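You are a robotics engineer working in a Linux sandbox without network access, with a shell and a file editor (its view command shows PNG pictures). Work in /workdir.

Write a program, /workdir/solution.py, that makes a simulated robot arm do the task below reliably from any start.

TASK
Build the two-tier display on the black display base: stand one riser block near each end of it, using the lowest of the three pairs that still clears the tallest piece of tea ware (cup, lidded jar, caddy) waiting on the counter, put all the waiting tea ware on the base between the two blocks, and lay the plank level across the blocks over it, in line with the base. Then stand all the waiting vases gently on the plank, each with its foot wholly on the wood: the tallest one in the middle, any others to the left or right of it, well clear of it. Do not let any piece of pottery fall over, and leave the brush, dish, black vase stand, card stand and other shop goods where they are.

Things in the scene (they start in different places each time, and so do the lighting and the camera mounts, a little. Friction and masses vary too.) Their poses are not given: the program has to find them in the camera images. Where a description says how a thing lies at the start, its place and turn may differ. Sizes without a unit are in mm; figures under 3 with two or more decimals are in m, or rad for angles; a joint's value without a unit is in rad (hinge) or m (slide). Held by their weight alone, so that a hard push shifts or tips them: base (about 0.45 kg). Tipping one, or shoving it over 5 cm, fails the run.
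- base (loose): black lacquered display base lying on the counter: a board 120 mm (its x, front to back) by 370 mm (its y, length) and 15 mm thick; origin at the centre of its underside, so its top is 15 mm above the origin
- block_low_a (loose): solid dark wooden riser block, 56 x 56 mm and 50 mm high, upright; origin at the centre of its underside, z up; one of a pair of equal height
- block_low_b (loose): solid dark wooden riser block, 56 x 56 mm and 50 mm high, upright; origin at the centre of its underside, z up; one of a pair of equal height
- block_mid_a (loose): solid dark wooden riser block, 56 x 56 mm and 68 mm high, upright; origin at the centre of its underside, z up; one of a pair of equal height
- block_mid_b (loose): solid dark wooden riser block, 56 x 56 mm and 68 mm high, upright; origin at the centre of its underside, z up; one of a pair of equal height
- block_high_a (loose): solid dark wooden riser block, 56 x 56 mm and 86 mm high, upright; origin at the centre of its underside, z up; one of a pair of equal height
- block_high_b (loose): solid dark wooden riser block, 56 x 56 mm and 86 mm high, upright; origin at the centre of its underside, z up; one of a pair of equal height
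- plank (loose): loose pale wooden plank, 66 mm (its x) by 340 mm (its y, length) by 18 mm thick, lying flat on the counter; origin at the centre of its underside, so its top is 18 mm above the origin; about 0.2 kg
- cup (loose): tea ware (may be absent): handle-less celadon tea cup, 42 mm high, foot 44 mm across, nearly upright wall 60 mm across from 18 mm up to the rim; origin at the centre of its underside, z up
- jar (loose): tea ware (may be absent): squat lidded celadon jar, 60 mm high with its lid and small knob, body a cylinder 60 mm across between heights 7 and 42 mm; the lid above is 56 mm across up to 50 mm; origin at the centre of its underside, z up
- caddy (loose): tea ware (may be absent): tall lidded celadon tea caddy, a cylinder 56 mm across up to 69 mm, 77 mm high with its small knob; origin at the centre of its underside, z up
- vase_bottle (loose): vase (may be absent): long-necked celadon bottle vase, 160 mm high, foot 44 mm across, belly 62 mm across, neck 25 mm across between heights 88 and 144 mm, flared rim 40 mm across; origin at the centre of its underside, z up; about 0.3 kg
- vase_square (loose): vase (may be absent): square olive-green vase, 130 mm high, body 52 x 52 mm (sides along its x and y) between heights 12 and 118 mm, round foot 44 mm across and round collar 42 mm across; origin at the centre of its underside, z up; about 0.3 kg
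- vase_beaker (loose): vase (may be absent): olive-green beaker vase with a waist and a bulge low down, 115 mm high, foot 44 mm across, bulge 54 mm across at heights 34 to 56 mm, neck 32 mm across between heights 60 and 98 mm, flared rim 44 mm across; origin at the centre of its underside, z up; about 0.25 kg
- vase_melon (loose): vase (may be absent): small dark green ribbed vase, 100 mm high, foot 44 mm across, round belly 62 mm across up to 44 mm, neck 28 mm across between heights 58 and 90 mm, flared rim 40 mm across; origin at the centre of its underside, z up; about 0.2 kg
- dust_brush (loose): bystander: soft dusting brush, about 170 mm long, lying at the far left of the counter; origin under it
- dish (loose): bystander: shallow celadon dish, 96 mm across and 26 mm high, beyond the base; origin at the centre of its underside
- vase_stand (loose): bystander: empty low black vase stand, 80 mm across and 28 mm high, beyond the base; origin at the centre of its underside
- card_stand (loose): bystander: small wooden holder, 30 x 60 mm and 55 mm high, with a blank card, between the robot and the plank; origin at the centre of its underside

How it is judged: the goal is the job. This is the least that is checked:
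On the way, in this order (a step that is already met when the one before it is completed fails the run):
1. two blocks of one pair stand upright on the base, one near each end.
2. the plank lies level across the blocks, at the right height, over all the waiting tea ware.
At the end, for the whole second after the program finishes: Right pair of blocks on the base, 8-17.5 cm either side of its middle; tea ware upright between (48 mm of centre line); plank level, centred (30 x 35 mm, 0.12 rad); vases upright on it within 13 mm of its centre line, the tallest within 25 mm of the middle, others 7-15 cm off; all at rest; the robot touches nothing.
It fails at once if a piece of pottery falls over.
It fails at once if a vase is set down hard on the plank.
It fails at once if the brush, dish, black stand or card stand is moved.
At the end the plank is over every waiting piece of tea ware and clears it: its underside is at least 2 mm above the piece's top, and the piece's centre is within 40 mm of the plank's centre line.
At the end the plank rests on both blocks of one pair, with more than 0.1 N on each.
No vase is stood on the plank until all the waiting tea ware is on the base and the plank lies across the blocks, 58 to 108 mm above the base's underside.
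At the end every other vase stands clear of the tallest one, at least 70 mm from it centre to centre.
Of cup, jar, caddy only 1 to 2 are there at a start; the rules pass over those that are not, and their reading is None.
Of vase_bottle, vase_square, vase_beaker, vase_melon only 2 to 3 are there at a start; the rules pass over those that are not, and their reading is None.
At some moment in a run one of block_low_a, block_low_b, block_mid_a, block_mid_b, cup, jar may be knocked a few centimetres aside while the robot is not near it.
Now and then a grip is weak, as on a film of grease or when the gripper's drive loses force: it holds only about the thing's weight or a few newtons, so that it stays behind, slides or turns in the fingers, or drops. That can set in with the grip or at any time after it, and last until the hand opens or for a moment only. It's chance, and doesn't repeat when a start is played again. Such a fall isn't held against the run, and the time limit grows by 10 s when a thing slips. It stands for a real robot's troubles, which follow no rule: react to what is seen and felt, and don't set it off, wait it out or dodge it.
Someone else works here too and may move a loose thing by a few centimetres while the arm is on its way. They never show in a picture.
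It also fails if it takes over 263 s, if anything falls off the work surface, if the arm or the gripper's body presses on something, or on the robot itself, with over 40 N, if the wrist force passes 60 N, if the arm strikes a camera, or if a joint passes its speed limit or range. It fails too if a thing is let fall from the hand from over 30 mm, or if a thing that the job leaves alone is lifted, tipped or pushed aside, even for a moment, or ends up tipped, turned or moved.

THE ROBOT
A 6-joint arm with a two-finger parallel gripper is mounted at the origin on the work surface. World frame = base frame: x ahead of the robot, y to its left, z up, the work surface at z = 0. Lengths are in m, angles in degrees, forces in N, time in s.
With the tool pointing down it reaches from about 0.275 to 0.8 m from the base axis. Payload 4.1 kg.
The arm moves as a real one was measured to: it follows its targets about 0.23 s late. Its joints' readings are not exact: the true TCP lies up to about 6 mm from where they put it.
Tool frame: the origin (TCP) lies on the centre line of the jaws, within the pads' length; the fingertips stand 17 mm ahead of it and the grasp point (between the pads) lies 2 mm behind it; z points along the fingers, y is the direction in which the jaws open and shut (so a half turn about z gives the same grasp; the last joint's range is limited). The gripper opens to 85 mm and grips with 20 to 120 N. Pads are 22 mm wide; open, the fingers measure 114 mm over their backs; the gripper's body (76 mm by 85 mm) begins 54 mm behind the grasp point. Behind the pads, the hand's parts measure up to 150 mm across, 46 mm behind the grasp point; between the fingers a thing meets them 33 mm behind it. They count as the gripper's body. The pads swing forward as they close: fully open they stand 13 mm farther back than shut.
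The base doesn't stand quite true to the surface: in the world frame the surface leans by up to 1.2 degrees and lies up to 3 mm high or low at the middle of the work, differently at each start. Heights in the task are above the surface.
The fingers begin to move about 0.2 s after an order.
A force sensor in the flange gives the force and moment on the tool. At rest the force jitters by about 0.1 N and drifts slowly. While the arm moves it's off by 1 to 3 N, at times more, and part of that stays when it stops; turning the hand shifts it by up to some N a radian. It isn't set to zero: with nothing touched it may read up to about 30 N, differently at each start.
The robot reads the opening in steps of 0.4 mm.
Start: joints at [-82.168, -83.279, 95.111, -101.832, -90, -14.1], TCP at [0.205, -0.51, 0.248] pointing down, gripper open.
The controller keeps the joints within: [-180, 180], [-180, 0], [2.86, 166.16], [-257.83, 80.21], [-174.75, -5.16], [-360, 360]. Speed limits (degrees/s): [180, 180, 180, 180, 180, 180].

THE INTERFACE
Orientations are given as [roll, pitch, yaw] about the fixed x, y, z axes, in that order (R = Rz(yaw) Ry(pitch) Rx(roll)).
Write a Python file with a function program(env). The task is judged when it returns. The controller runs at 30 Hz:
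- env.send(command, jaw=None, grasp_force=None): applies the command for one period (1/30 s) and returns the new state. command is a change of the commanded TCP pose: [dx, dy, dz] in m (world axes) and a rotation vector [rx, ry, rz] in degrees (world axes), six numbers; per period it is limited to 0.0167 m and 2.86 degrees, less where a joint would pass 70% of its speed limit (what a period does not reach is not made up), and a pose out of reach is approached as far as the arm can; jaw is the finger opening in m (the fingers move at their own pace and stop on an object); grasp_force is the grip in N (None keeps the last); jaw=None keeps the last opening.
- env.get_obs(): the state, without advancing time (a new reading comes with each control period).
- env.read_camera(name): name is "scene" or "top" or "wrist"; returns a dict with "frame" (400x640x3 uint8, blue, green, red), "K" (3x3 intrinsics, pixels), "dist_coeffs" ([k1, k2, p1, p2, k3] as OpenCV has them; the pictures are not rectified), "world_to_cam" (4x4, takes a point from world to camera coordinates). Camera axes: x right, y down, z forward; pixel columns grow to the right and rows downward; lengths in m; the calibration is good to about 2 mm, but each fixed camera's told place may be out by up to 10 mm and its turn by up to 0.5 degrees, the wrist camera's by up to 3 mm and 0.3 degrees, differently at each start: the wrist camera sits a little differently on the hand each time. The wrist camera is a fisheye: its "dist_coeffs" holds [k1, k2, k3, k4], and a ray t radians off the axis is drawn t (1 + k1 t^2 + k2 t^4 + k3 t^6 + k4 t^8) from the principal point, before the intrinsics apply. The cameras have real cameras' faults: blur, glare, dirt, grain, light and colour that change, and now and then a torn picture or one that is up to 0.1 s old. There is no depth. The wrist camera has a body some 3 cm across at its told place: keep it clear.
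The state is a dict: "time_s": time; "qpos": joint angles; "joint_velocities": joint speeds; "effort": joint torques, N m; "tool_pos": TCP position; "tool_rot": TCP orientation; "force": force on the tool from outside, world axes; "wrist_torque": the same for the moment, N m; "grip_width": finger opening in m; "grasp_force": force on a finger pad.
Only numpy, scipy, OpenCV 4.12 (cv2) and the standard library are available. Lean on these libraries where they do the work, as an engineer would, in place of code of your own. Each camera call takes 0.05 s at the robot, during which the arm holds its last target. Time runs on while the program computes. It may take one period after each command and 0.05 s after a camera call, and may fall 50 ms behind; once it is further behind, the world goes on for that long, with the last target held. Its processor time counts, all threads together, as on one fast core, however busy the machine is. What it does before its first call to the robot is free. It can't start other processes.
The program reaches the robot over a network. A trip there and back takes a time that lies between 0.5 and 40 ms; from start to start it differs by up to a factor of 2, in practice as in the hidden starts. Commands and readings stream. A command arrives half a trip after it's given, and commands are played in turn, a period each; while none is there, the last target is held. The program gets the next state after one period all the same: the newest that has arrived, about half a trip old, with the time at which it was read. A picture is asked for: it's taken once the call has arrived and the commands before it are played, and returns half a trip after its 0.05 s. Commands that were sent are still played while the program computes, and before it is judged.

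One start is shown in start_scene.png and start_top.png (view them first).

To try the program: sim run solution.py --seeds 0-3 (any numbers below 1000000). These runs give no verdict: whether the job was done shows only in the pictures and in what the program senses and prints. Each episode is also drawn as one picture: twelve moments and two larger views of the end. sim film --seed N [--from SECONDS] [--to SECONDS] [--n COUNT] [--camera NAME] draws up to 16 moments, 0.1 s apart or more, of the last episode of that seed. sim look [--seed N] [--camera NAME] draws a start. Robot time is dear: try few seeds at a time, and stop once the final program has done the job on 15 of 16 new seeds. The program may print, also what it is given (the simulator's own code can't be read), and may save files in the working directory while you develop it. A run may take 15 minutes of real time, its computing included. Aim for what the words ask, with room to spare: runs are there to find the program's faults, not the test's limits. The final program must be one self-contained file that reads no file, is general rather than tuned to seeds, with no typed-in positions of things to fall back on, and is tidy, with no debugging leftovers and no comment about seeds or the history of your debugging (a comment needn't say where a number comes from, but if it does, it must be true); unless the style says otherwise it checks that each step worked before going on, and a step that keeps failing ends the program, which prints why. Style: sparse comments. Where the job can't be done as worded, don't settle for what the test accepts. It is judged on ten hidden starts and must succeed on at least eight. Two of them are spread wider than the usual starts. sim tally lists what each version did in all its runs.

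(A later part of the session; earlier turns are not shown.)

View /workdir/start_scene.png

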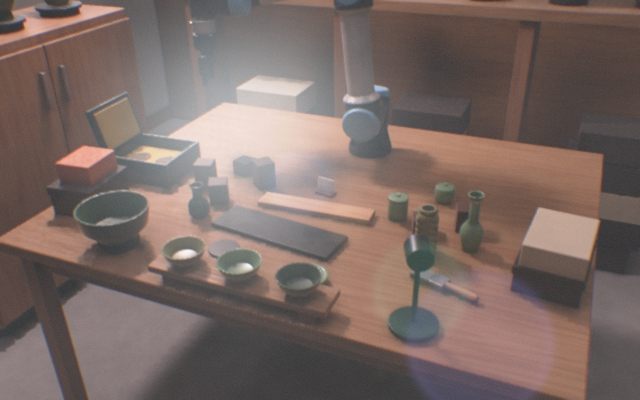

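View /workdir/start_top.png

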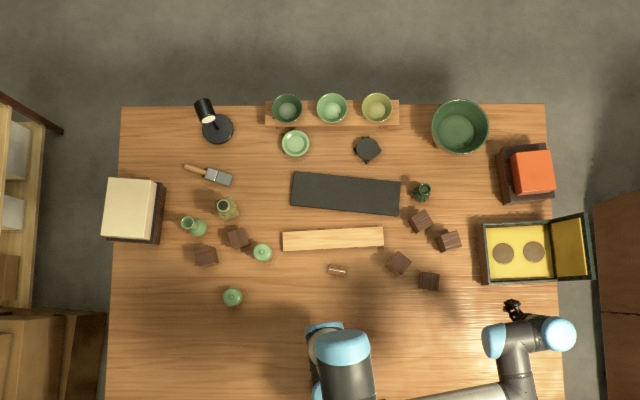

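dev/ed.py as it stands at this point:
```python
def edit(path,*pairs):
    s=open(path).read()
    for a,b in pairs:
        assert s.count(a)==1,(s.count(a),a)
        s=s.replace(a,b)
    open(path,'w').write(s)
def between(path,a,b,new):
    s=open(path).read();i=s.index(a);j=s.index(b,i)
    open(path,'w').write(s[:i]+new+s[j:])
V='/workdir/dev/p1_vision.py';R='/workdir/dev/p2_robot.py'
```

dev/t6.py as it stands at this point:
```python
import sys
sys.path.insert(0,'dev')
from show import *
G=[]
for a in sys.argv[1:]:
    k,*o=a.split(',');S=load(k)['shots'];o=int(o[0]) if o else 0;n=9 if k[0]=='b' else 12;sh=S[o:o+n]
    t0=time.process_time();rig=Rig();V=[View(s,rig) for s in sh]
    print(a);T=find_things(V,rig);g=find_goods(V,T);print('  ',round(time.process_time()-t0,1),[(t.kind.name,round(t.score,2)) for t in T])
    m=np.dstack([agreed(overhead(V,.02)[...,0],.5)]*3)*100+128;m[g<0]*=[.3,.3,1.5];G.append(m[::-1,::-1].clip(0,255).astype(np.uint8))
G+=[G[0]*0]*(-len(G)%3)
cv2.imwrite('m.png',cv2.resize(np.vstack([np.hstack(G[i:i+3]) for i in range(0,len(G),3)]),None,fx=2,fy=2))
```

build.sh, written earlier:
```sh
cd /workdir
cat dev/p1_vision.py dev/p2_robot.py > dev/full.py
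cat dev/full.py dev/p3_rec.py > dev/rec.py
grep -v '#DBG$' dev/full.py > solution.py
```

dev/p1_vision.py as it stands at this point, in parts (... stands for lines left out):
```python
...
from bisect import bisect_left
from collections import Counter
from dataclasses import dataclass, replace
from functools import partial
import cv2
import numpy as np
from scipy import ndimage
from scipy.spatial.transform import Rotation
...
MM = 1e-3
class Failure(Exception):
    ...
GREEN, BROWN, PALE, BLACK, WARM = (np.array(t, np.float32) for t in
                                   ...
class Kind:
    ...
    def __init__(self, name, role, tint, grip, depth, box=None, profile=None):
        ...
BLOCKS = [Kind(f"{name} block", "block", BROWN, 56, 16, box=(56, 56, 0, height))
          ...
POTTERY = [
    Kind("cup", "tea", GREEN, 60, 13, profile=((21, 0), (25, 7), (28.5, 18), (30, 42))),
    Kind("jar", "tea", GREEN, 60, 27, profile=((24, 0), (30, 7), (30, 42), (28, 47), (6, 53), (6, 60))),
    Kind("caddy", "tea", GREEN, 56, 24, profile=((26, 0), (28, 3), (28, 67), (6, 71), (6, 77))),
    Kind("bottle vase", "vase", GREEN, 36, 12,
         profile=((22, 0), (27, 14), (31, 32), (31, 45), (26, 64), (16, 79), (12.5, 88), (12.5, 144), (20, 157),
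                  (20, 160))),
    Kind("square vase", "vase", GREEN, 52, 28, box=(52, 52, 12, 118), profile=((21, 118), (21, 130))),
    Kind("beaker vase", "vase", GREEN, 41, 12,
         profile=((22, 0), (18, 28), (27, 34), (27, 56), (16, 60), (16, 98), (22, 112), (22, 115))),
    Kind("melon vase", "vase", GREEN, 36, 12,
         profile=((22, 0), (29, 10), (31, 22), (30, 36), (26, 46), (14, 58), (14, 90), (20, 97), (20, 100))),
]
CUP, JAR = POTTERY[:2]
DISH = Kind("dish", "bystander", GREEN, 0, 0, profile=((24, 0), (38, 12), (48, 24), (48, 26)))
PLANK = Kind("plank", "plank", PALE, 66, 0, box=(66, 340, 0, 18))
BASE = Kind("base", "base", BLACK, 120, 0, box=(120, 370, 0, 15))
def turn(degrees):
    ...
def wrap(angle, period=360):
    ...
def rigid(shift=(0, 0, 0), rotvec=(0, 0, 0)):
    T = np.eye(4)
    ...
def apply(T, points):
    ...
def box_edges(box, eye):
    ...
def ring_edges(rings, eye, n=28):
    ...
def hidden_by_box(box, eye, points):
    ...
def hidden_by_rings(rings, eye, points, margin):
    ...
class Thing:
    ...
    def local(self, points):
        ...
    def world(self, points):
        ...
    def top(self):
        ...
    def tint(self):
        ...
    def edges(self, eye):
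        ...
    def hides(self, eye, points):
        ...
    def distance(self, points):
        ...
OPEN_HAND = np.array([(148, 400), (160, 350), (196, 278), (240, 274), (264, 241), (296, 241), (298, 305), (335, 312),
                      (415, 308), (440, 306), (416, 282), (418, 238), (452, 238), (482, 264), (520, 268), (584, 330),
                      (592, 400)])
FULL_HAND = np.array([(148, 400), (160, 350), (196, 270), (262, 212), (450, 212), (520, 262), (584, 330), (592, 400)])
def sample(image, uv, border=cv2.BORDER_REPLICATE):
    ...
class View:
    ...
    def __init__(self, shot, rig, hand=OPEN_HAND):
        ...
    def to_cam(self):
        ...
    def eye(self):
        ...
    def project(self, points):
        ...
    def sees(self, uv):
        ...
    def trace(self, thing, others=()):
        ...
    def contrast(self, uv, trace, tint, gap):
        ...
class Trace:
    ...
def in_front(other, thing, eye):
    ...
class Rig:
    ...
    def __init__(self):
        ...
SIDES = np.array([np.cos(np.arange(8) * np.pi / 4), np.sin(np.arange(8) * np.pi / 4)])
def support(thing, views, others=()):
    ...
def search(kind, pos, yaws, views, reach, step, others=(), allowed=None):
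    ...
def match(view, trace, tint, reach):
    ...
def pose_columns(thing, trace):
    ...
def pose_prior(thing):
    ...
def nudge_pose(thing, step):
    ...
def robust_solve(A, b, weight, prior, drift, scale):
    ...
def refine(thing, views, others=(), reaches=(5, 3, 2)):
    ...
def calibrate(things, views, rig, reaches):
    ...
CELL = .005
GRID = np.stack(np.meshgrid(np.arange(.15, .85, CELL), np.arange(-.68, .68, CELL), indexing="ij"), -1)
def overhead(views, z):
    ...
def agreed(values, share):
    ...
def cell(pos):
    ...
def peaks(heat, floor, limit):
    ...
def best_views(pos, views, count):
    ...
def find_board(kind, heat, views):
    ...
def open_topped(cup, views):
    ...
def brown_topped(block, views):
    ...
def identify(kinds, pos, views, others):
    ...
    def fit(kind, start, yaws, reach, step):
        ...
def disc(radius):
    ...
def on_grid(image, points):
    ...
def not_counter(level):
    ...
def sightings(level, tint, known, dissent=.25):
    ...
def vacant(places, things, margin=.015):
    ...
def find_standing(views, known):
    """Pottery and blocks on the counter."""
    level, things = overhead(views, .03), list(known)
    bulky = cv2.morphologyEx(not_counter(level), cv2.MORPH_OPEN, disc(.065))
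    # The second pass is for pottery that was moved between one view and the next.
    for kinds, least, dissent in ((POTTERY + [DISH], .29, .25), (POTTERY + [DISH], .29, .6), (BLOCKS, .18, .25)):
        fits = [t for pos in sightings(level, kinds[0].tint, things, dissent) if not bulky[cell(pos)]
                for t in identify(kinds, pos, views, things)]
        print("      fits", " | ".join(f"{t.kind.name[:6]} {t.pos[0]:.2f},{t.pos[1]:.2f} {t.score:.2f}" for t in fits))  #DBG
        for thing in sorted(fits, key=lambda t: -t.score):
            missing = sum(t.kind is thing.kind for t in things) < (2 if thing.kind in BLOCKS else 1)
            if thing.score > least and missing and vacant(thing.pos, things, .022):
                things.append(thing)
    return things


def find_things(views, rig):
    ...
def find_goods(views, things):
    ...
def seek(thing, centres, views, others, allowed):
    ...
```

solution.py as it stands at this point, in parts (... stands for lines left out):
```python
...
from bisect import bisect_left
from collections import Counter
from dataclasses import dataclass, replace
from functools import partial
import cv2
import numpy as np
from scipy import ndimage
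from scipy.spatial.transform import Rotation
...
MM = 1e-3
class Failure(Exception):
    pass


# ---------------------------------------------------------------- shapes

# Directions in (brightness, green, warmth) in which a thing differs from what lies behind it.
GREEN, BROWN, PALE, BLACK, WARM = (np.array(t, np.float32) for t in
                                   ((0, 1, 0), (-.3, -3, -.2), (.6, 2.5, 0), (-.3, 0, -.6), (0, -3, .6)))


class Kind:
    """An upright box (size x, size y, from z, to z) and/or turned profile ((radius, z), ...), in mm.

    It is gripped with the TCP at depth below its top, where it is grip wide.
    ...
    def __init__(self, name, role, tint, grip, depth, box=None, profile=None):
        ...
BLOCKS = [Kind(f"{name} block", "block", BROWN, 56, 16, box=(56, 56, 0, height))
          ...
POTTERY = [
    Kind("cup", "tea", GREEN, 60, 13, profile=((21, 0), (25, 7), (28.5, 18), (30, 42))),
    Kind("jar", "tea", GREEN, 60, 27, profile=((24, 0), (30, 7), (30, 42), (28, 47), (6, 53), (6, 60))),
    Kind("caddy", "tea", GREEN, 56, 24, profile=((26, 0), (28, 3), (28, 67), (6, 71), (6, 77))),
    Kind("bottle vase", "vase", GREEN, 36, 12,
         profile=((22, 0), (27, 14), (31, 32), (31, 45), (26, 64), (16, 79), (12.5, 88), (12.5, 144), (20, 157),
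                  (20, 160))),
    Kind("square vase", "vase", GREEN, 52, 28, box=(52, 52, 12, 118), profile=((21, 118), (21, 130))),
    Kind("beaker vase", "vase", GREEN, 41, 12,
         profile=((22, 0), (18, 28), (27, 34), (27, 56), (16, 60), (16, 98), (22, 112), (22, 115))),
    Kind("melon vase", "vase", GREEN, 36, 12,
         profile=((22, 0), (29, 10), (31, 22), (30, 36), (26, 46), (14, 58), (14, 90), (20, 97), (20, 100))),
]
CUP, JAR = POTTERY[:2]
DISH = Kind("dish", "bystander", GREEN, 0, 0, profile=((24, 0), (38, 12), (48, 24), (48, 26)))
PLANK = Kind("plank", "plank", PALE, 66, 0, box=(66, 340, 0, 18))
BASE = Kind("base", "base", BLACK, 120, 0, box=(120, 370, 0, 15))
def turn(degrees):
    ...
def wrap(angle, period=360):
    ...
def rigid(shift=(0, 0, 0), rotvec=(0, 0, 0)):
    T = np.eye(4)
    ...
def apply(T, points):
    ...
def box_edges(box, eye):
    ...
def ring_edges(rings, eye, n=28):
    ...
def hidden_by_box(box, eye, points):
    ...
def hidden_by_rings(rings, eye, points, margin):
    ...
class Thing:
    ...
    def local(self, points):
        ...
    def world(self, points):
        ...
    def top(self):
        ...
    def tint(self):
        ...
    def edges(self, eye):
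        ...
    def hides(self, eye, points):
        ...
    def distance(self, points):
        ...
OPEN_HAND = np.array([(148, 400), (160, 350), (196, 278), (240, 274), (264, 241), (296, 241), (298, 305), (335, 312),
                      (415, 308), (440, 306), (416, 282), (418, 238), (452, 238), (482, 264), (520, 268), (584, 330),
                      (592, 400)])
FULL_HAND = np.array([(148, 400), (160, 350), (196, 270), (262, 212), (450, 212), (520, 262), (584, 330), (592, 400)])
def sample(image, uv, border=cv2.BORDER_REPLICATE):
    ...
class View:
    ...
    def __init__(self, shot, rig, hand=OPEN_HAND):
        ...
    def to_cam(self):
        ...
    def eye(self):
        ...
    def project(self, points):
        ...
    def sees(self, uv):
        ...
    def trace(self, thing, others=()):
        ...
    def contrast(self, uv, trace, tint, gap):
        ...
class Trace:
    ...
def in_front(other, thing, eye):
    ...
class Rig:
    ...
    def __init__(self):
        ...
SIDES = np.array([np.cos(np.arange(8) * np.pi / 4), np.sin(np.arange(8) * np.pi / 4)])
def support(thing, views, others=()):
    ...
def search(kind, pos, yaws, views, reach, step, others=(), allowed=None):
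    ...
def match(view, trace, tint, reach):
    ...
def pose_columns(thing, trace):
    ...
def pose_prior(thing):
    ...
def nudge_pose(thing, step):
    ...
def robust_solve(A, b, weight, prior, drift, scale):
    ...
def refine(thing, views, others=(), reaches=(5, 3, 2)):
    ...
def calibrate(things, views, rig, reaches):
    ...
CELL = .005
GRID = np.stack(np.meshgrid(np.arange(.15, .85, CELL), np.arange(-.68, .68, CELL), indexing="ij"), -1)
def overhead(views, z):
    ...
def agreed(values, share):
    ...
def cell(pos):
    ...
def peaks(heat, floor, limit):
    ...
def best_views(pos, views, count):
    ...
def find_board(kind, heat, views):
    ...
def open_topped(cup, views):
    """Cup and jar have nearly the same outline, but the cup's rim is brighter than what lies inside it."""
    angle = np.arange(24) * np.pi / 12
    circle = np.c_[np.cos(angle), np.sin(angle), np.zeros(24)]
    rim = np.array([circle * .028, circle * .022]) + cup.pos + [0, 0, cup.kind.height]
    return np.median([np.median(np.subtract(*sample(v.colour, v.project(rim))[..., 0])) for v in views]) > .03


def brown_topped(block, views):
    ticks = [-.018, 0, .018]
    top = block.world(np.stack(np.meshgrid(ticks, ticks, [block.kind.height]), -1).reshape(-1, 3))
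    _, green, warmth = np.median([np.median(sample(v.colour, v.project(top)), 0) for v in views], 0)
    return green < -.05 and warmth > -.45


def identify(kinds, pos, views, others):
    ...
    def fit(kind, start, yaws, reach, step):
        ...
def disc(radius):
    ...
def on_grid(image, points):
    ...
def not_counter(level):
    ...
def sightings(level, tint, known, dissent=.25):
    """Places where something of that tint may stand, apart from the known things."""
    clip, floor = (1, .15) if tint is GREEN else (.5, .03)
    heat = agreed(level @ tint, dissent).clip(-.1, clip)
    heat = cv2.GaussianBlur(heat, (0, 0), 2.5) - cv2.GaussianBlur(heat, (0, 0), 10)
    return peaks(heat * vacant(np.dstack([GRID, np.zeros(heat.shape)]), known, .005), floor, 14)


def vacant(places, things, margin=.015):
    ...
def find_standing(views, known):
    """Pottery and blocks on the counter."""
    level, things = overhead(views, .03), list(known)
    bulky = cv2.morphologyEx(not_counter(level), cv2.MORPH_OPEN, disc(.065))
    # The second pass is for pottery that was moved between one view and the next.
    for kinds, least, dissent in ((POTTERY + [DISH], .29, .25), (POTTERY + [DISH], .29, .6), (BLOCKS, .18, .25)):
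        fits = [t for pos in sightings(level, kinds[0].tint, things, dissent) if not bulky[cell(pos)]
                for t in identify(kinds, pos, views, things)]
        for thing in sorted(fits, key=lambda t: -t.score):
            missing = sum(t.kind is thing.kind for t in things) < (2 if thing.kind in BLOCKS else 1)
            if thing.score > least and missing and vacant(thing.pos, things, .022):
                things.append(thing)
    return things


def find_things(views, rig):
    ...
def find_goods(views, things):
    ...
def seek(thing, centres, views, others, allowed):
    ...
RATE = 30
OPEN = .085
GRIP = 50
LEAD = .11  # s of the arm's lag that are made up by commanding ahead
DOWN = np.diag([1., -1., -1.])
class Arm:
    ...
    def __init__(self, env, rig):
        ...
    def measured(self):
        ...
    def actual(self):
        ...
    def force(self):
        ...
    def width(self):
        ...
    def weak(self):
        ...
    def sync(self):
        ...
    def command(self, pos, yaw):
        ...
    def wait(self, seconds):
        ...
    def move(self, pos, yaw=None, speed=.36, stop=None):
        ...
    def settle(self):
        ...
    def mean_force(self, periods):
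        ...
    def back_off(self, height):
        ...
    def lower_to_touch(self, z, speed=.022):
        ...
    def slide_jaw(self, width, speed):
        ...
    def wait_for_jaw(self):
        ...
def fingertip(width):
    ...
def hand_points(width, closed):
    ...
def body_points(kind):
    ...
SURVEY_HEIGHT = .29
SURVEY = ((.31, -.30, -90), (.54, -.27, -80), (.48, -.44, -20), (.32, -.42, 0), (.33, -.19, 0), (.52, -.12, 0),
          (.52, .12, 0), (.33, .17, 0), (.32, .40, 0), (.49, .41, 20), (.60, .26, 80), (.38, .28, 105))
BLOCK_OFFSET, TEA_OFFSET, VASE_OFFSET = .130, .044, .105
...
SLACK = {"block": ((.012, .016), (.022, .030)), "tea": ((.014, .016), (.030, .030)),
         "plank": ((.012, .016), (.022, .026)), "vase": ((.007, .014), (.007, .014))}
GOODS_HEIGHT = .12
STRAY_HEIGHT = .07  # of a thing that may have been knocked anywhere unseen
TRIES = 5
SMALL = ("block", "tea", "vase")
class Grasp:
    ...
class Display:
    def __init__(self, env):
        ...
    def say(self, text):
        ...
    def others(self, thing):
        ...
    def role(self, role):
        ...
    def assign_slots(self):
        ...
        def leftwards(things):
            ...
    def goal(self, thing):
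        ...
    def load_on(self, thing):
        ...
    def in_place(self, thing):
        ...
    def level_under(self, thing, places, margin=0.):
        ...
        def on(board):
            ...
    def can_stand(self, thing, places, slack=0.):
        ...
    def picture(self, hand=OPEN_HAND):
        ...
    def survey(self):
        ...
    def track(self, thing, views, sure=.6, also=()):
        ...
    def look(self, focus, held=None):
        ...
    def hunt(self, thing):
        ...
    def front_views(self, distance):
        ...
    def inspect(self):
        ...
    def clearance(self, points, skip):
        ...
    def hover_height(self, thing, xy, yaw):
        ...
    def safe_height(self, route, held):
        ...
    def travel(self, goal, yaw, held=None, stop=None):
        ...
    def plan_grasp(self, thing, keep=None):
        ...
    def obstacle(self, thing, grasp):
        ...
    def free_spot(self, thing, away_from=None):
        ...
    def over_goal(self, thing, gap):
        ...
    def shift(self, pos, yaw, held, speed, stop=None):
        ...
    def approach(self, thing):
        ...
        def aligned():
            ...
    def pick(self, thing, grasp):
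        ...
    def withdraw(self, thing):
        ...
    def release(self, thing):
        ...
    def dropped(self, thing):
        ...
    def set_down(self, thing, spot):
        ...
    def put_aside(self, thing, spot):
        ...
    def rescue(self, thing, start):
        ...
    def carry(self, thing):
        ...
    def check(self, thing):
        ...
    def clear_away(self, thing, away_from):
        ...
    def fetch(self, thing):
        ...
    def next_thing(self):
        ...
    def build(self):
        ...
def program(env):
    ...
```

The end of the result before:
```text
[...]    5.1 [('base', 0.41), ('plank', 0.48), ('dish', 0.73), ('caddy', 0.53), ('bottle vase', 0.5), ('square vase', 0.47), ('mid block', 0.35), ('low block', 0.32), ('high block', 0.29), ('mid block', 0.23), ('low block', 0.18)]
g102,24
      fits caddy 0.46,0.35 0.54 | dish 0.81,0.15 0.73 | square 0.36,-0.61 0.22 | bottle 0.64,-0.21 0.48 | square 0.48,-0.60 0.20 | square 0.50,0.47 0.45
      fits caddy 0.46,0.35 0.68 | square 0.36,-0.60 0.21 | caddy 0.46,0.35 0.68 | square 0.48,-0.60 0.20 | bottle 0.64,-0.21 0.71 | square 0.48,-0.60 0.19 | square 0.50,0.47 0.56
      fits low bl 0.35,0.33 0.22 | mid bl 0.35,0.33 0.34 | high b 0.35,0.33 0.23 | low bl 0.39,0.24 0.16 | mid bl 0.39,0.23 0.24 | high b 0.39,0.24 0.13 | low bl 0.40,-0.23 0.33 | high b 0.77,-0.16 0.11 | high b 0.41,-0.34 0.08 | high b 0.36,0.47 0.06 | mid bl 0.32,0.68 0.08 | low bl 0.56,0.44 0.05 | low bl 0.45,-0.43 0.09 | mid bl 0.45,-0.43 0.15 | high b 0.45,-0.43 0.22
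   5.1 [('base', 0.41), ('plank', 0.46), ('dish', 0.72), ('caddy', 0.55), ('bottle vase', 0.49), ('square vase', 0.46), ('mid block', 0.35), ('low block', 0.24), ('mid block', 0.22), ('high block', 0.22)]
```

```bash
cd /workdir && cat dev/t11.py; cat dev/show.py | head -40; cat > dev/t12.py <<'E'
import sys
sys.path.insert(0,'dev')
from show import *
S=load(sys.argv[1])['shots'];rig=Rig();V=[View(s,rig) for s in S[:12]]
import io,contextlib
with contextlib.redirect_stdout(io.StringIO()): T=find_things(V,rig)
L=overhead(V,.03)
ims=[agreed(L[...,0],.5)*150+128,agreed(L[...,1],.5)*300+128,agreed(L[...,2],.5)*300+128,agreed(L@BROWN,.25)*300+128,agreed(-L[...,0],.25)*150+128,not_counter(L)*100.+cv2.morphologyEx(not_counter(L), cv2.MORPH_OPEN, disc(.065))*100.]
ims=[cv2.cvtColor(cv2.resize(m[::-1,::-1].clip(0,255).astype(np.uint8),None,fx=2.35,fy=2.35),cv2.COLOR_GRAY2BGR)[:,:639] for m in ims]
a=np.vstack([np.hstack(ims[i:i+2]) for i in (0,2,4)])
b=np.hstack([S[i]['frame'][:,:639] for i in (3,8)])
cv2.imwrite('m.png',np.vstack([a,b]))
E
python3 dev/t12.py g102; ls dev/data
```

View /workdir/m.png

```text
import sys,io,contextlib
sys.path.insert(0,'dev')
from show import *
import full
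w=eval(sys.argv[1]);full.BROWN[:]=w
out=[]
for k in ('f26','f25','f23','f12','f19','d9','d15','c11','e18','e20','d14'):
    S=load(k)['shots'];rig=Rig();V=[View(s,rig) for s in S[:12]]
    fits=[];oi=full.identify
    def idf(kinds,*a):
        r=oi(kinds,*a)
        if kinds is BLOCKS: fits.extend(r)
        return r
    full.identify=idf
    with contextlib.redirect_stdout(io.StringIO()): T=find_things(V,rig)
    full.identify=oi
    B=[t for t in T if t.kind in BLOCKS]
    false=max([f.score for f in fits if min(np.linalg.norm(f.pos-b.pos) for b in B)>.04],default=0)
    ratio=max(max([f.score for f in fits if f.kind is not b.kind and np.linalg.norm(f.pos-b.pos)<.04],default=0)/b.score for b in B)
    out.append(f"{k}:{len(B)} {min(b.score for b in B):.2f}/{false:.2f}/{ratio:.2f}")
print(w,'  '.join(out))
import sys,pickle
sys.path.insert(0,'dev')
from t1 import *
KINDS={k.name:k for k in BLOCKS+POTTERY+[PLANK,BASE,DISH]}
def load(k): return pickle.load(open(f'dev/data/{k}.pkl','rb'))
def things(s): return [Thing(KINDS[n],p.copy(),y,sc) for n,p,y,sc in s["things"] if n in KINDS]
def view(s,hand=OPEN_HAND):
    r=Rig();r.mount,r.counter=s['mount'],s['counter'];return View(s,r,hand)
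if __name__=='__main__':
    I=[]
    for a in sys.argv[1:]:
        k,*ts=a.split(',');S=load(k)['shots']
        for t in ts:
            i=int(np.argmin([abs(s['obs']['time_s']-float(t)) for s in S]));s=S[i]
            im=draw(view(s),s['frame'],things(S[min(i+1,len(S)-1)]),1.5)
            I.append(cv2.putText(im,f"{k} {s['obs']['time_s']:.1f}",(5,20),0,.7,(255,255,255),2))
    I+=[I[0]*0]*(len(I)%2)
    cv2.imwrite('m.png',np.vstack([np.hstack(I[i:i+2]) for i in range(0,len(I),2)]))
a0.pkl
a1.pkl
a2.pkl
a3.pkl
a4.pkl
a5.pkl
b2.pkl
b3.pkl
b4.pkl
b5.pkl
b6.pkl
b7.pkl
c10.pkl
c11.pkl
c5.pkl
c7.pkl
c8.pkl
d13.pkl
d14.pkl
d15.pkl
d16.pkl
d17.pkl
d7.pkl
d9.pkl
e12.pkl
e18.pkl
e19.pkl
e20.pkl
f12.pkl
f16.pkl
f19.pkl
f21.pkl
f22.pkl
f23.pkl
f24.pkl
f25.pkl
f26.pkl
g102.pkl
```

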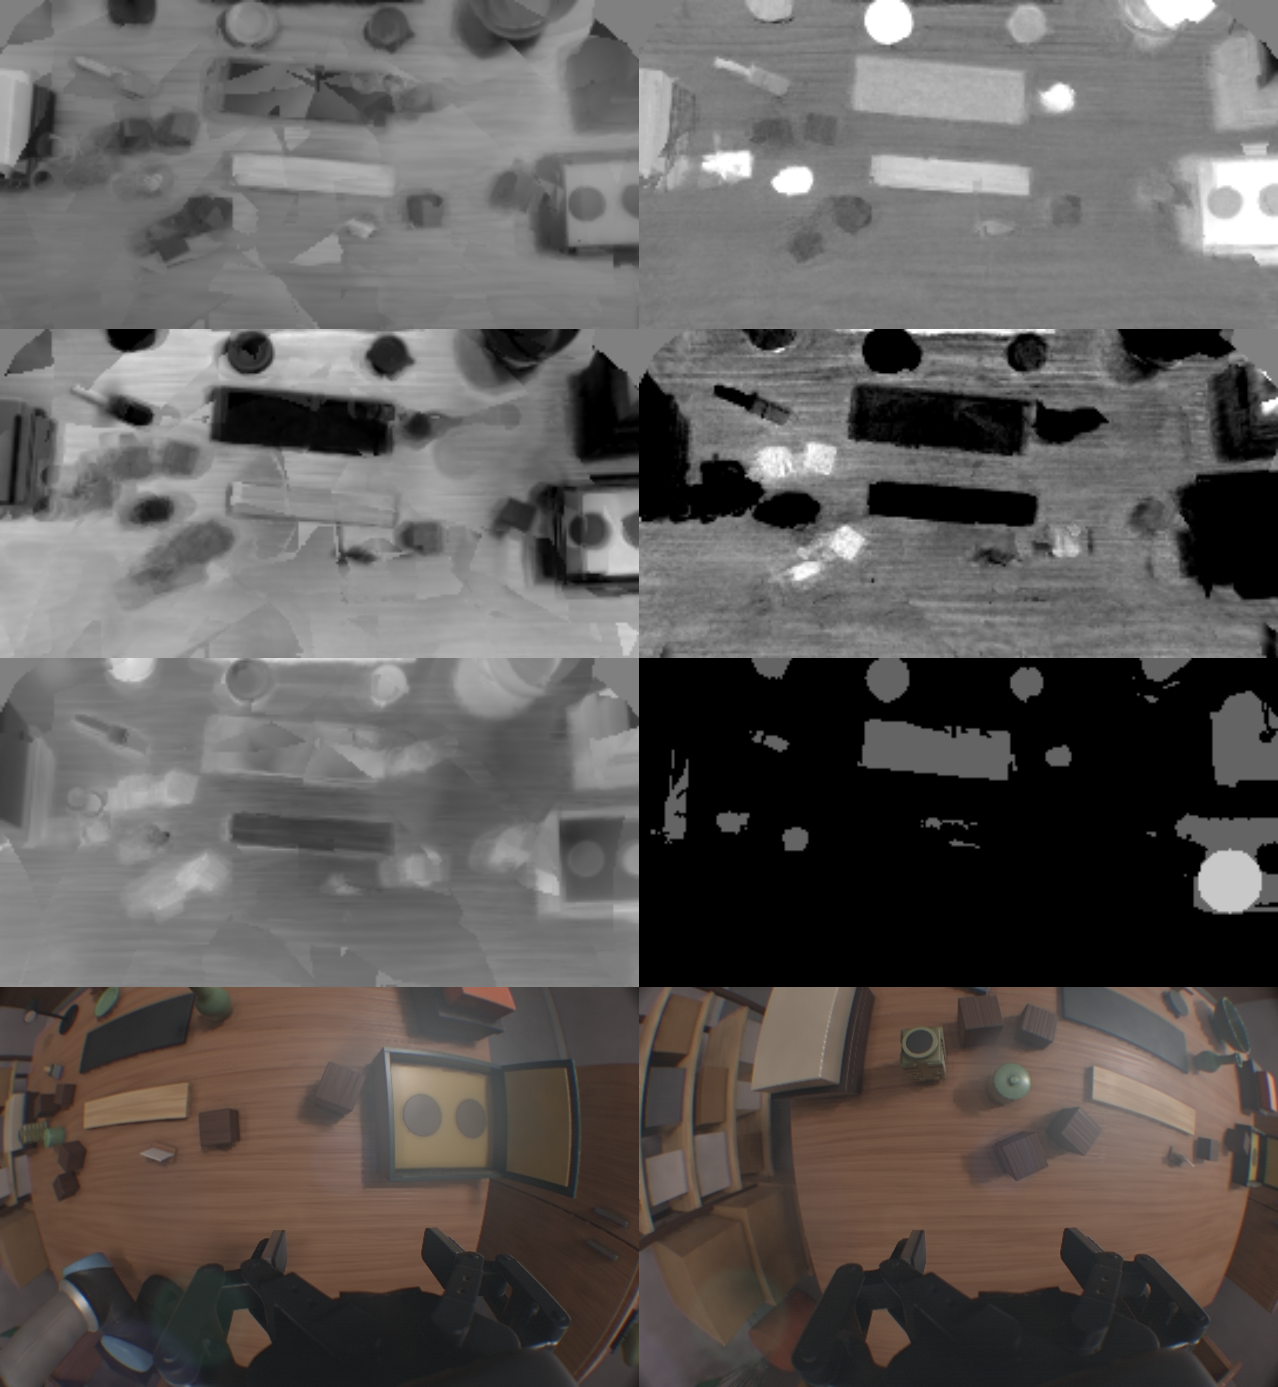

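```bash
cd /workdir/dev && python3 - <<'E'
from ed import *
edit(V,
('''    # The second pass is for pottery that was moved between one view and the next.
    for kinds, least, dissent in ((POTTERY + [DISH], .29, .25), (POTTERY + [DISH], .29, .6), (BLOCKS, .18, .25)):
        fits = [t for pos in sightings(level, kinds[0].tint, things, dissent) if not bulky[cell(pos)]
''','''    # The second passes are for pottery that moved between views, and for blocks whose colour is lost in glare.
    for kinds, tint, least, dissent in ((POTTERY + [DISH], GREEN, .29, .25), (POTTERY + [DISH], GREEN, .29, .6),
                                        (BLOCKS, BROWN, .24, .25), (BLOCKS, DULL, .18, .4)):
        if kinds is BLOCKS and sum(t.kind in BLOCKS for t in things) == 6:
            break
        fits = [t for pos in sightings(level, tint, things, dissent) if not bulky[cell(pos)]
'''),
('''GREEN, BROWN, PALE, BLACK, WARM = (np.array(t, np.float32) for t in
                                   ((0, 1, 0), (-.3, -3, -.2), (.6, 2.5, 0), (-.3, 0, -.6), (0, -3, .6)))''',
'''GREEN, BROWN, DULL, PALE, BLACK, WARM = np.float32([(0, 1, 0), (-.3, -3, -.2), (-.5, -1.5, -.7), (.6, 2.5, 0),
                                                    (-.3, 0, -.6), (0, -3, .6)])'''),
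('(1, .15) if tint is GREEN','(1, .15) if tint is GREEN'))
E
cd ..; sh dev/build.sh; cat > dev/t13.py <<'E'
import sys,io,contextlib
sys.path.insert(0,'dev')
from show import *
import full
full.BROWN[:]=eval(sys.argv[1]);full.DULL[:]=eval(sys.argv[2])
out=[]
for a in sys.argv[3:]:
    k,*o=a.split(',');S=load(k)['shots'];o=int(o[0]) if o else 0;rig=Rig();V=[View(s,rig) for s in S[o:o+12]]
    with contextlib.redirect_stdout(io.StringIO()): T=find_things(V,rig)
    B=[t for t in T if t.kind in BLOCKS];N=[t for t in T if t not in B]
    level=overhead(V,.03);bulky = cv2.morphologyEx(not_counter(level), cv2.MORPH_OPEN, disc(.065))
    P=[p for p in sightings(level,full.DULL,N,.4) if not bulky[cell(p)]]
    hit=sum(min(np.linalg.norm(p-b.pos) for p in P)<.03 for b in B)
    fits=[t for p in sightings(level,full.DULL,T,.4) if not bulky[cell(p)] for t in identify(BLOCKS,p,V,T) if vacant(t.pos,T,.022)]
    f=max(fits,key=lambda t:t.score,default=None)
    print(a,len(B),'dullhit',hit,[round(float(b.score),2) for b in B],'false',f and (round(float(f.score),2),f.pos[:2].round(2)))
E
nproc; python3 dev/t13.py "(-.3,-3,-.2)" "(-.5,-1.5,-.7)" g102 g102,12 g102,24 f26 f22 f25 f23 f12 f19 d9 d15 c11 e18 e20 d14
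```

```text
4
g102 5 dullhit 5 [0.35, 0.35, 0.31, 0.28, 0.27] false (0.08, array([ 0.35, -0.49]))
g102,12 5 dullhit 5 [0.35, 0.32, 0.29, 0.23, 0.18] false (0.1, array([0.42, 0.18]))
g102,24 5 dullhit 5 [0.35, 0.24, 0.24, 0.22, 0.22] false (0.12, array([0.44, 0.62]))
f26 6 dullhit 6 [0.36, 0.35, 0.33, 0.32, 0.31, 0.26] false (0.11, array([ 0.76, -0.12]))
f22 6 dullhit 6 [0.55, 0.47, 0.43, 0.42, 0.39, 0.29] false (0.14, array([0.53, 0.59]))
f25 6 dullhit 6 [0.6, 0.57, 0.57, 0.57, 0.55, 0.5] false None
f23 6 dullhit 6 [0.57, 0.56, 0.5, 0.47, 0.5, 0.35] false (0.25, array([ 0.75, -0.1 ]))
f12 6 dullhit 6 [0.57, 0.56, 0.52, 0.52, 0.49, 0.31] false (0.2, array([0.49, 0.62]))
f19 6 dullhit 6 [0.57, 0.53, 0.56, 0.49, 0.47, 0.49] false (0.17, array([ 0.36, -0.48]))
d9 6 dullhit 6 [0.54, 0.51, 0.51, 0.5, 0.44, 0.39] false None
d15 6 dullhit 6 [0.64, 0.62, 0.62, 0.6, 0.58, 0.48] false (0.21, array([0.66, 0.36]))
c11 6 dullhit 6 [0.53, 0.46, 0.49, 0.45, 0.44, 0.42] false (0.19, array([0.7 , 0.34]))
e18 6 dullhit 6 [0.5, 0.48, 0.47, 0.36, 0.43, 0.39] false (0.23, array([ 0.42, -0.07]))
e20 6 dullhit 6 [0.56, 0.54, 0.54, 0.51, 0.51, 0.44] false (0.2, array([0.7 , 0.37]))
d14 6 dullhit 6 [0.45, 0.43, 0.41, 0.37, 0.4, 0.33] false (0.16, array([0.5 , 0.59]))
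```

```bash
cd /workdir && cat > dev/t14.py <<'E'
import sys,io,contextlib
sys.path.insert(0,'dev')
from show import *
import full
S=load('g102')['shots']
for o in (0,12,24):
    rig=Rig();V=[View(s,rig) for s in S[o:o+12]]
    with contextlib.redirect_stdout(io.StringIO()): T=find_things(V,rig)
    T=[t for t in T if np.linalg.norm(t.pos[:2]-[.451,-.426])>.04]
    level=overhead(V,.03)
    p=np.array([.451,-.426,0])
    P=sightings(level,DULL,T,.4);print([ (i,q.round(3)) for i,q in enumerate(P) if np.linalg.norm(q-p)<.08])
    vs=best_views(p,V,5)
    for k in BLOCKS:
        t=refine(Thing(k,p.copy(),69.5),vs,T)
        ticks = [-.018, 0, .018];top = t.world(np.stack(np.meshgrid(ticks, ticks, [k.height]), -1).reshape(-1, 3))
        print(k.name,t.pos.round(3),round(t.score,2),[round(support(t,[v],T),2) for v in vs])
    print(np.array([np.median(sample(v.colour, v.project(top)), 0) for v in vs]).round(2))
    print('step')
    for v in vs:
        tr=v.trace(t,T);st=sample(v.colour, tr.uv - 1.5 * tr.normal) - sample(v.colour, tr.uv + 1.5 * tr.normal)
        print(st[tr.outline].mean(0).round(3),st[tr.outline].std(0).round(3))
E
python3 dev/t14.py
```

```text
[(11, array([ 0.445, -0.405,  0.   ]))]
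low block [ 0.451 -0.426  0.   ] 0.09 [0.1, 0.13, 0.1, 0.07, 0.03]
mid block [ 0.452 -0.426  0.   ] 0.12 [0.16, 0.18, 0.11, 0.11, 0.04]
high block [ 0.451 -0.426  0.   ] 0.18 [0.19, 0.27, 0.2, 0.16, 0.08]
[[ 0.02  0.03 -0.3 ]
 [-0.31 -0.16 -0.05]
 [ 0.04  0.02 -0.34]
 [-0.18 -0.08 -0.08]
 [-0.02  0.05 -0.33]]
step
[-0.046 -0.019 -0.029] [0.095 0.019 0.052]
[-0.053 -0.052 -0.046] [0.15  0.044 0.037]
[-0.094 -0.012 -0.059] [0.141 0.027 0.063]
[-0.008 -0.017 -0.033] [0.141 0.04  0.068]
[-0.041  0.005 -0.037] [0.131 0.032 0.078]
[(1, array([ 0.44, -0.4 ,  0.  ]))]
low block [ 0.451 -0.426  0.   ] 0.1 [0.1, 0.16, 0.1, 0.11, 0.01]
mid block [ 0.452 -0.426  0.   ] 0.12 [0.15, 0.17, 0.14, 0.12, 0.05]
high block [ 0.451 -0.426  0.   ] 0.21 [0.22, 0.31, 0.27, 0.15, 0.09]
[[-0.01  0.01 -0.29]
 [-0.32 -0.15 -0.07]
 [-0.03 -0.02 -0.33]
 [-0.22 -0.1  -0.07]
 [-0.05  0.03 -0.32]]
step
[-0.049 -0.023 -0.024] [0.102 0.023 0.055]
[-0.065 -0.058 -0.054] [0.136 0.042 0.031]
[-0.11  -0.028 -0.058] [0.153 0.035 0.064]
[-0.009 -0.024 -0.025] [0.139 0.044 0.067]
[-0.031  0.002 -0.033] [0.135 0.033 0.08 ]
[(3, array([ 0.44, -0.4 ,  0.  ])), (12, array([ 0.425, -0.485,  0.   ]))]
low block [ 0.451 -0.426  0.   ] 0.09 [0.08, 0.12, 0.08, 0.1, 0.09]
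mid block [ 0.452 -0.426  0.   ] 0.15 [0.13, 0.21, 0.13, 0.1, 0.17]
high block [ 0.451 -0.426  0.   ] 0.22 [0.22, 0.33, 0.22, 0.13, 0.19]
[[-0.01  0.02 -0.31]
 [-0.32 -0.16 -0.1 ]
 [-0.   -0.   -0.34]
 [-0.23 -0.09 -0.06]
 [-0.29 -0.07 -0.1 ]]
step
[-0.055 -0.02  -0.03 ] [0.1   0.023 0.056]
[-0.062 -0.067 -0.054] [0.156 0.04  0.032]
[-0.113 -0.02  -0.063] [0.148 0.037 0.066]
[-0.006 -0.017 -0.025] [0.149 0.044 0.072]
[-0.041 -0.036 -0.031] [0.248 0.063 0.073]
```

```bash
cd /workdir && cat > dev/t15.py <<'E'
import sys,io,contextlib
sys.path.insert(0,'dev')
from show import *
for k in 'g102 f26 f25 f24 f23 f22 f21 f12 f19 f16 d9 d15 d13 d17 d7 c11 c10 c8 c5 e18 e20 d14'.split():
    S=load(k)['shots'];s=S[36 if k=='g102' else 12];T=things(s)
    rig=Rig();rig.mount,rig.counter=s['mount'],s['counter'];V=[View(x,rig) for x in (S[24:36] if k=='g102' else S[:12])]
    A=[];tops=[]
    for t in T:
        if t.kind not in BLOCKS: continue
        vs=best_views(t.pos,V,5)
        ticks = [-.018, 0, .018];top = t.world(np.stack(np.meshgrid(ticks, ticks, [t.kind.height]), -1).reshape(-1, 3))
        c=np.array([np.median(sample(v.colour, v.project(top)), 0) for v in vs]);tops.append(c[np.argsort(c[:,0])[:2]].mean(0))
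        for v in vs:
            tr=v.trace(t,T)
            if tr: A.append((sample(v.colour, tr.uv - 1.5 * tr.normal) - sample(v.colour, tr.uv + 1.5 * tr.normal))[tr.outline])
    A=np.vstack(A);tops=np.array(tops)
    print(k,np.median(A,0).round(2),A.std(0).round(2),'top max green',tops[:,1].max().round(2),'min warmth',tops[:,2].min().round(2),'max bright',tops[:,0].max().round(2))
E
python3 dev/t15.py
```

```text
g102 [-0.13 -0.03 -0.08] [0.13 0.06 0.06] top max green -0.02 min warmth -0.11 max bright -0.25
f26 [-0.11 -0.06 -0.1 ] [0.13 0.06 0.06] top max green -0.1 min warmth -0.27 max bright -0.25
f25 [-0.27 -0.19 -0.01] [0.22 0.09 0.1 ] top max green -0.24 min warmth -0.06 max bright -0.28
f24 [-0.28 -0.31  0.03] [0.21 0.13 0.1 ] top max green -0.5 min warmth 0.06 max bright -0.29
f23 [-0.2  -0.2  -0.01] [0.17 0.11 0.07] top max green -0.39 min warmth -0.05 max bright -0.21
f22 [-0.14 -0.12 -0.09] [0.24 0.09 0.09] top max green -0.19 min warmth -0.14 max bright -0.23
f21 [-0.33 -0.23  0.02] [0.26 0.11 0.13] top max green -0.3 min warmth -0.02 max bright -0.34
f12 [-0.25 -0.17 -0.08] [0.2 0.1 0.1] top max green -0.3 min warmth -0.18 max bright -0.39
f19 [-0.24 -0.17 -0.05] [0.18 0.08 0.06] top max green -0.31 min warmth -0.13 max bright -0.22
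f16 [-0.17 -0.15 -0.04] [0.18 0.07 0.07] top max green -0.24 min warmth -0.07 max bright -0.22
d9 [-0.24 -0.15 -0.09] [0.16 0.1  0.07] top max green -0.25 min warmth -0.17 max bright -0.31
d15 [-0.31 -0.27 -0.04] [0.17 0.11 0.09] top max green -0.35 min warmth -0.08 max bright -0.33
d13 [-0.17 -0.23 -0.03] [0.19 0.08 0.09] top max green -0.38 min warmth -0.07 max bright -0.27
d17 [-0.17 -0.15 -0.02] [0.23 0.07 0.1 ] top max green -0.27 min warmth -0.07 max bright -0.18
d7 [-0.23 -0.16 -0.04] [0.18 0.08 0.07] top max green -0.21 min warmth -0.04 max bright -0.34
c11 [-0.2  -0.14 -0.06] [0.17 0.08 0.09] top max green -0.3 min warmth -0.19 max bright -0.21
c10 [-0.22 -0.15 -0.04] [0.21 0.08 0.09] top max green -0.24 min warmth -0.17 max bright -0.25
c8 [-0.18 -0.2  -0.06] [0.17 0.08 0.07] top max green -0.32 min warmth -0.09 max bright -0.18
c5 [-0.29 -0.14 -0.02] [0.23 0.11 0.11] top max green -0.11 min warmth -0.09 max bright -0.34
e18 [-0.13 -0.15 -0.06] [0.15 0.09 0.06] top max green -0.27 min warmth -0.15 max bright -0.15
e20 [-0.28 -0.15 -0.03] [0.24 0.08 0.12] top max green -0.21 min warmth -0.15 max bright -0.28
d14 [-0.16 -0.11 -0.1 ] [0.16 0.09 0.07] top max green -0.12 min warmth -0.18 max bright -0.24
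```

```bash
cd /workdir/dev && python3 - <<'E'
from ed import *
edit(V,
('''def brown_topped(block, views):
''','''def brown_topped(block, views):
    """Judged in the two views that show the least sheen on it."""
'''),
('''    _, green, warmth = np.median([np.median(sample(v.colour, v.project(top)), 0) for v in views], 0)
    return green < -.05 and warmth > -.45
''','''    colours = sorted((np.median(sample(v.colour, v.project(top)), 0) for v in views), key=lambda c: c[0])
    bright, green, warmth = np.mean(colours[:2], 0)
    return bright < -.08 and green < .02 and warmth > -.4
'''))
E
cd ..; sh dev/build.sh; cat > dev/t13.py <<'E'
import sys,io,contextlib
sys.path.insert(0,'dev')
from show import *
import full
full.BROWN[:]=eval(sys.argv[1]);full.DULL[:]=eval(sys.argv[2])
out=[]
for a in 'g102 g102,12 g102,24 f26 f22 f23 f12 f19 d9 d15 c11 c5 e18 e20 d14'.split():
    k,*o=a.split(',');S=load(k)['shots'];o=int(o[0]) if o else 0;rig=Rig();V=[View(s,rig) for s in S[o:o+12]]
    with contextlib.redirect_stdout(io.StringIO()): T=find_things(V,rig)
    B=[t for t in T if t.kind in BLOCKS];N=[t for t in T if t not in B]
    level=overhead(V,.03);bulky = cv2.morphologyEx(not_counter(level), cv2.MORPH_OPEN, disc(.065))
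    fits=[t for tint in (full.DULL,full.BROWN) for p in sightings(level,tint,T,.4) if not bulky[cell(p)] for t in identify(BLOCKS,p,V,T) if vacant(t.pos,T,.022)]
    f=max([t.score for t in fits],default=0)
    ratio=max(max([t.score for t in identify(BLOCKS,b.pos,V,[x for x in T if x is not b]) if t.kind is not b.kind],default=0)/b.score for b in B)
    out.append(f"{a}:{len(B)} {min(b.score for b in B):.2f}/{f:.2f}/{ratio:.2f}")
print(sys.argv[1],'  '.join(out))
E
for w in "(-.3,-3,-.2)" "(-.3,-3,-1)" "(-.5,-3,-1.5)" "(-.1,-3,-1.8)"; do python3 dev/t13.py "$w" "(-.5,-1.5,-.7)" & done; wait
```

```text
(-.3,-3,-.2) g102:6 0.19/0.11/0.69  g102,12:6 0.18/0.11/0.66  g102,24:6 0.22/0.14/0.68  f26:6 0.26/0.11/0.66  f22:6 0.29/0.14/0.86  f23:6 0.35/0.25/0.71  f12:6 0.31/0.20/0.70  f19:6 0.47/0.19/0.67  d9:6 0.39/0.00/0.64  d15:6 0.48/0.20/0.62  c11:6 0.42/0.00/0.62  c5:6 0.41/0.21/0.73  e18:6 0.36/0.23/0.64  e20:6 0.44/0.19/0.69  d14:6 0.33/0.18/0.76
(-.1,-3,-1.8) g102:6 0.23/0.16/0.73  g102,12:6 0.25/0.15/0.76  g102,24:6 0.26/0.17/0.71  f26:6 0.35/0.14/0.67  f22:6 0.38/0.16/0.80  f23:6 0.35/0.31/0.71  f12:6 0.30/0.26/0.76  f19:6 0.47/0.17/0.70  d9:6 0.48/0.17/0.65  d15:6 0.48/0.22/0.64  c11:6 0.40/0.15/0.64  c5:6 0.43/0.22/0.79  e18:6 0.37/0.23/0.65  e20:6 0.41/0.20/0.70  d14:6 0.38/0.23/0.70
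(-.3,-3,-1) g102:6 0.21/0.11/0.72  g102,12:6 0.22/0.14/0.71  g102,24:6 0.23/0.16/0.67  f26:6 0.31/0.12/0.67  f22:6 0.33/0.14/0.84  f23:6 0.35/0.29/0.70  f12:6 0.31/0.23/0.72  f19:6 0.47/0.18/0.68  d9:6 0.45/0.18/0.64  d15:6 0.48/0.21/0.62  c11:6 0.44/0.00/0.62  c5:6 0.43/0.21/0.76  e18:6 0.37/0.23/0.65  e20:6 0.45/0.19/0.69  d14:6 0.36/0.21/0.71
(-.5,-3,-1.5) g102:6 0.21/0.00/0.78  g102,12:6 0.24/0.15/0.76  g102,24:6 0.23/0.17/0.72  f26:6 0.33/0.14/0.70  f22:6 0.34/0.17/0.85  f23:6 0.36/0.32/0.71  f12:6 0.31/0.25/0.75  f19:6 0.48/0.20/0.68  d9:6 0.49/0.19/0.64  d15:6 0.48/0.22/0.64  c11:6 0.44/0.17/0.62  c5:6 0.44/0.25/0.79  e18:6 0.37/0.24/0.67  e20:6 0.45/0.21/0.69  d14:6 0.38/0.21/0.72
```

```bash
cd /workdir/dev && python3 - <<'E'
from ed import *
between(V,'    # The second passes are for pottery','        print("      fits"','''    # The second cues are for pottery that moved between views, and for blocks whose colour is lost in glare.
    for kinds, least, cues in ((POTTERY + [DISH], .29, [(GREEN, .25)]), (POTTERY + [DISH], .29, [(GREEN, .6)]),
                               (BLOCKS, .18, [(BROWN, .25), (DULL, .4)])):
        places = [pos for tint, dissent in cues for pos in sightings(level, tint, things, dissent)]
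        places = [pos for i, pos in enumerate(places) if all(np.linalg.norm(pos - p) > .015 for p in places[:i])]
        fits = [t for pos in places if not bulky[cell(pos)] for t in identify(kinds, pos, views, things)]
''')
edit(V,('(-.3, -3, -.2), (-.5','(-.3, -3, -1), (-.5'))
E
cd ..; sh dev/build.sh; sed -n 20,28p solution.py
python3 dev/t6.py g102 g102,12 g102,24 f26 f22 f23 f12 | grep -v fits | cut -c1-400 > /tmp/a &
python3 dev/t6.py f19 d9 d15 c11 c5 e18 e20 d14 d13 d17 f16 | grep -v fits | cut -c1-400 > /tmp/b &
python3 dev/t8.py f21 f22 f23 f24 > /tmp/c &
python3 dev/t8.py f25 f26 f12 f19 g102 > /tmp/d; wait; cat /tmp/a /tmp/b | sed "s/[(',)]//g; s/ block//g; s/ vase//g"; cat /tmp/c /tmp/d
```

```text
# ---------------------------------------------------------------- shapes

# Directions in (brightness, green, warmth) in which a thing differs from what lies behind it.
GREEN, BROWN, DULL, PALE, BLACK, WARM = np.float32([(0, 1, 0), (-.3, -3, -1), (-.5, -1.5, -.7), (.6, 2.5, 0),
                                                    (-.3, 0, -.6), (0, -3, .6)])


class Kind:
    """An upright box (size x, size y, from z, to z) and/or turned profile ((radius, z), ...), in mm.
g102
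   7.5 [base 0.41 plank 0.51 dish 0.73 caddy 0.54 bottle 0.51 square 0.46 mid 0.38 low 0.38 mid 0.38 high 0.35 low 0.32 high 0.21]
g10212
   7.7 [base 0.41 plank 0.48 dish 0.73 caddy 0.53 bottle 0.5 square 0.47 mid 0.37 low 0.35 high 0.35 mid 0.29 high 0.24 low 0.22]
g10224
   7.2 [base 0.4 plank 0.46 dish 0.73 caddy 0.55 bottle 0.49 square 0.46 mid 0.38 low 0.3 high 0.31 low 0.32 mid 0.27 high 0.23]
f26
   8.1 [base 0.43 plank 0.49 dish 0.69 cup 0.63 jar 0.54 beaker 0.54 bottle 0.53 square 0.51 high 0.41 mid 0.39 low 0.36 low 0.35 mid 0.33 high 0.31]
f22
   6.6 [base 0.5 plank 0.59 dish 0.73 jar 0.65 caddy 0.61 beaker 0.6 melon 0.55 mid 0.57 low 0.49 low 0.48 high 0.44 mid 0.42 high 0.33]
f23
   5.7 [base 0.46 plank 0.57 cup 0.64 melon 0.48 square 0.41 dish 0.59 high 0.57 high 0.56 mid 0.51 mid 0.49 low 0.47 low 0.35]
f12
   6.4 [base 0.52 plank 0.41 dish 0.71 bottle 0.62 caddy 0.62 jar 0.59 beaker 0.59 high 0.58 low 0.56 mid 0.52 high 0.52 mid 0.55 low 0.31]
f19
   7.5 [base 0.5 plank 0.49 dish 0.73 caddy 0.65 beaker 0.55 bottle 0.6 square 0.57 cup 0.52 low 0.57 mid 0.53 high 0.57 low 0.5 mid 0.47 high 0.5]
d9
   7.0 [base 0.5 plank 0.45 dish 0.7 cup 0.64 caddy 0.61 bottle 0.53 beaker 0.5 high 0.56 mid 0.53 mid 0.52 high 0.52 low 0.49 low 0.45]
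d15
   6.3 [base 0.52 plank 0.49 dish 0.7 cup 0.65 beaker 0.56 jar 0.58 square 0.45 high 0.65 low 0.63 high 0.62 mid 0.59 mid 0.58 low 0.48]
c11
   6.8 [base 0.5 plank 0.55 dish 0.71 caddy 0.57 beaker 0.57 square 0.5 high 0.53 low 0.48 mid 0.47 low 0.44 mid 0.44 high 0.44]
c5
   8.2 [base 0.51 plank 0.59 dish 0.75 jar 0.65 caddy 0.66 bottle 0.66 square 0.59 melon 0.53 high 0.57 high 0.57 mid 0.54 mid 0.51 low 0.47 low 0.43]
e18
   8.2 [base 0.43 plank 0.52 dish 0.62 cup 0.63 caddy 0.52 bottle 0.57 square 0.48 melon 0.41 high 0.51 low 0.49 mid 0.48 mid 0.37 high 0.4 low 0.23]
e20
   6.2 [base 0.48 plank 0.57 dish 0.73 caddy 0.65 jar 0.61 square 0.6 melon 0.54 mid 0.56 low 0.56 high 0.55 high 0.51 low 0.48 mid 0.45]
d14
   5.9 [base 0.47 plank 0.55 dish 0.73 jar 0.61 bottle 0.58 square 0.56 mid 0.48 high 0.48 low 0.44 high 0.43 low 0.42 mid 0.36]
d13
   6.4 [base 0.5 plank 0.45 dish 0.71 cup 0.61 jar 0.58 bottle 0.58 melon 0.48 low 0.6 low 0.59 high 0.57 high 0.57 mid 0.56 mid 0.55]
d17
   6.8 [base 0.51 plank 0.53 dish 0.71 beaker 0.6 jar 0.6 bottle 0.6 square 0.53 high 0.53 mid 0.53 low 0.51 high 0.49 low 0.45 mid 0.42]
f16
   6.1 [base 0.45 plank 0.57 dish 0.71 jar 0.61 square 0.54 melon 0.5 high 0.55 mid 0.54 low 0.53 low 0.52 mid 0.5 high 0.47]
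f21 44.1 low block 0.8 True [ 0.044 -0.02   0.   ]
f23 44.0 melon vase 0.8 False [0. 0. 0.]
f23 78.9 mid block 0.8 True [-0.039 -0.061  0.   ]
   displaced WRONG f23 125.4 plank 0.024 [0.004 0.041 0.   ]
   displaced WRONG f23 142.1 melon vase 0.014 [ 0.    -0.009  0.   ]
f24 122.0 low block 0.8 True [-0.033 -0.016  0.   ]
   displaced unseen f24 138.1 plank 0.02 [ 0.011 -0.016  0.   ]
{'ok': 94, 'WRONG': 2, 'unseen': 1} 0.14835432557731962 0.4861650240000017
f26 65.5 high block 0.8 False [0. 0. 0.]
f26 138.6 low block 0.8 True [-0.059 -0.038  0.   ]
f26 190.3 low block 0.8 True [-0.059 -0.038  0.   ]
f12 94.3 plank 0.8 False [0. 0. 0.]
f12 152.6 low block 0.8 True [0.072 0.009 0.   ]
f19 55.5 plank 0.8 False [0. 0. 0.]
f19 56.4 plank 0.8 False [0. 0. 0.]
f19 85.1 plank 0.8 False [0. 0. 0.]
   displaced unseen f19 142.6 plank 0.019 [0.015 0.013 0.   ]
g102 27.5 low block 0.8 True [-0.024  0.008  0.   ]
g102 54.3 low block 0.8 False [0. 0. 0.]
{'ok': 121, 'unseen': 1} 0.15437215340983632 0.5123534120000031
```

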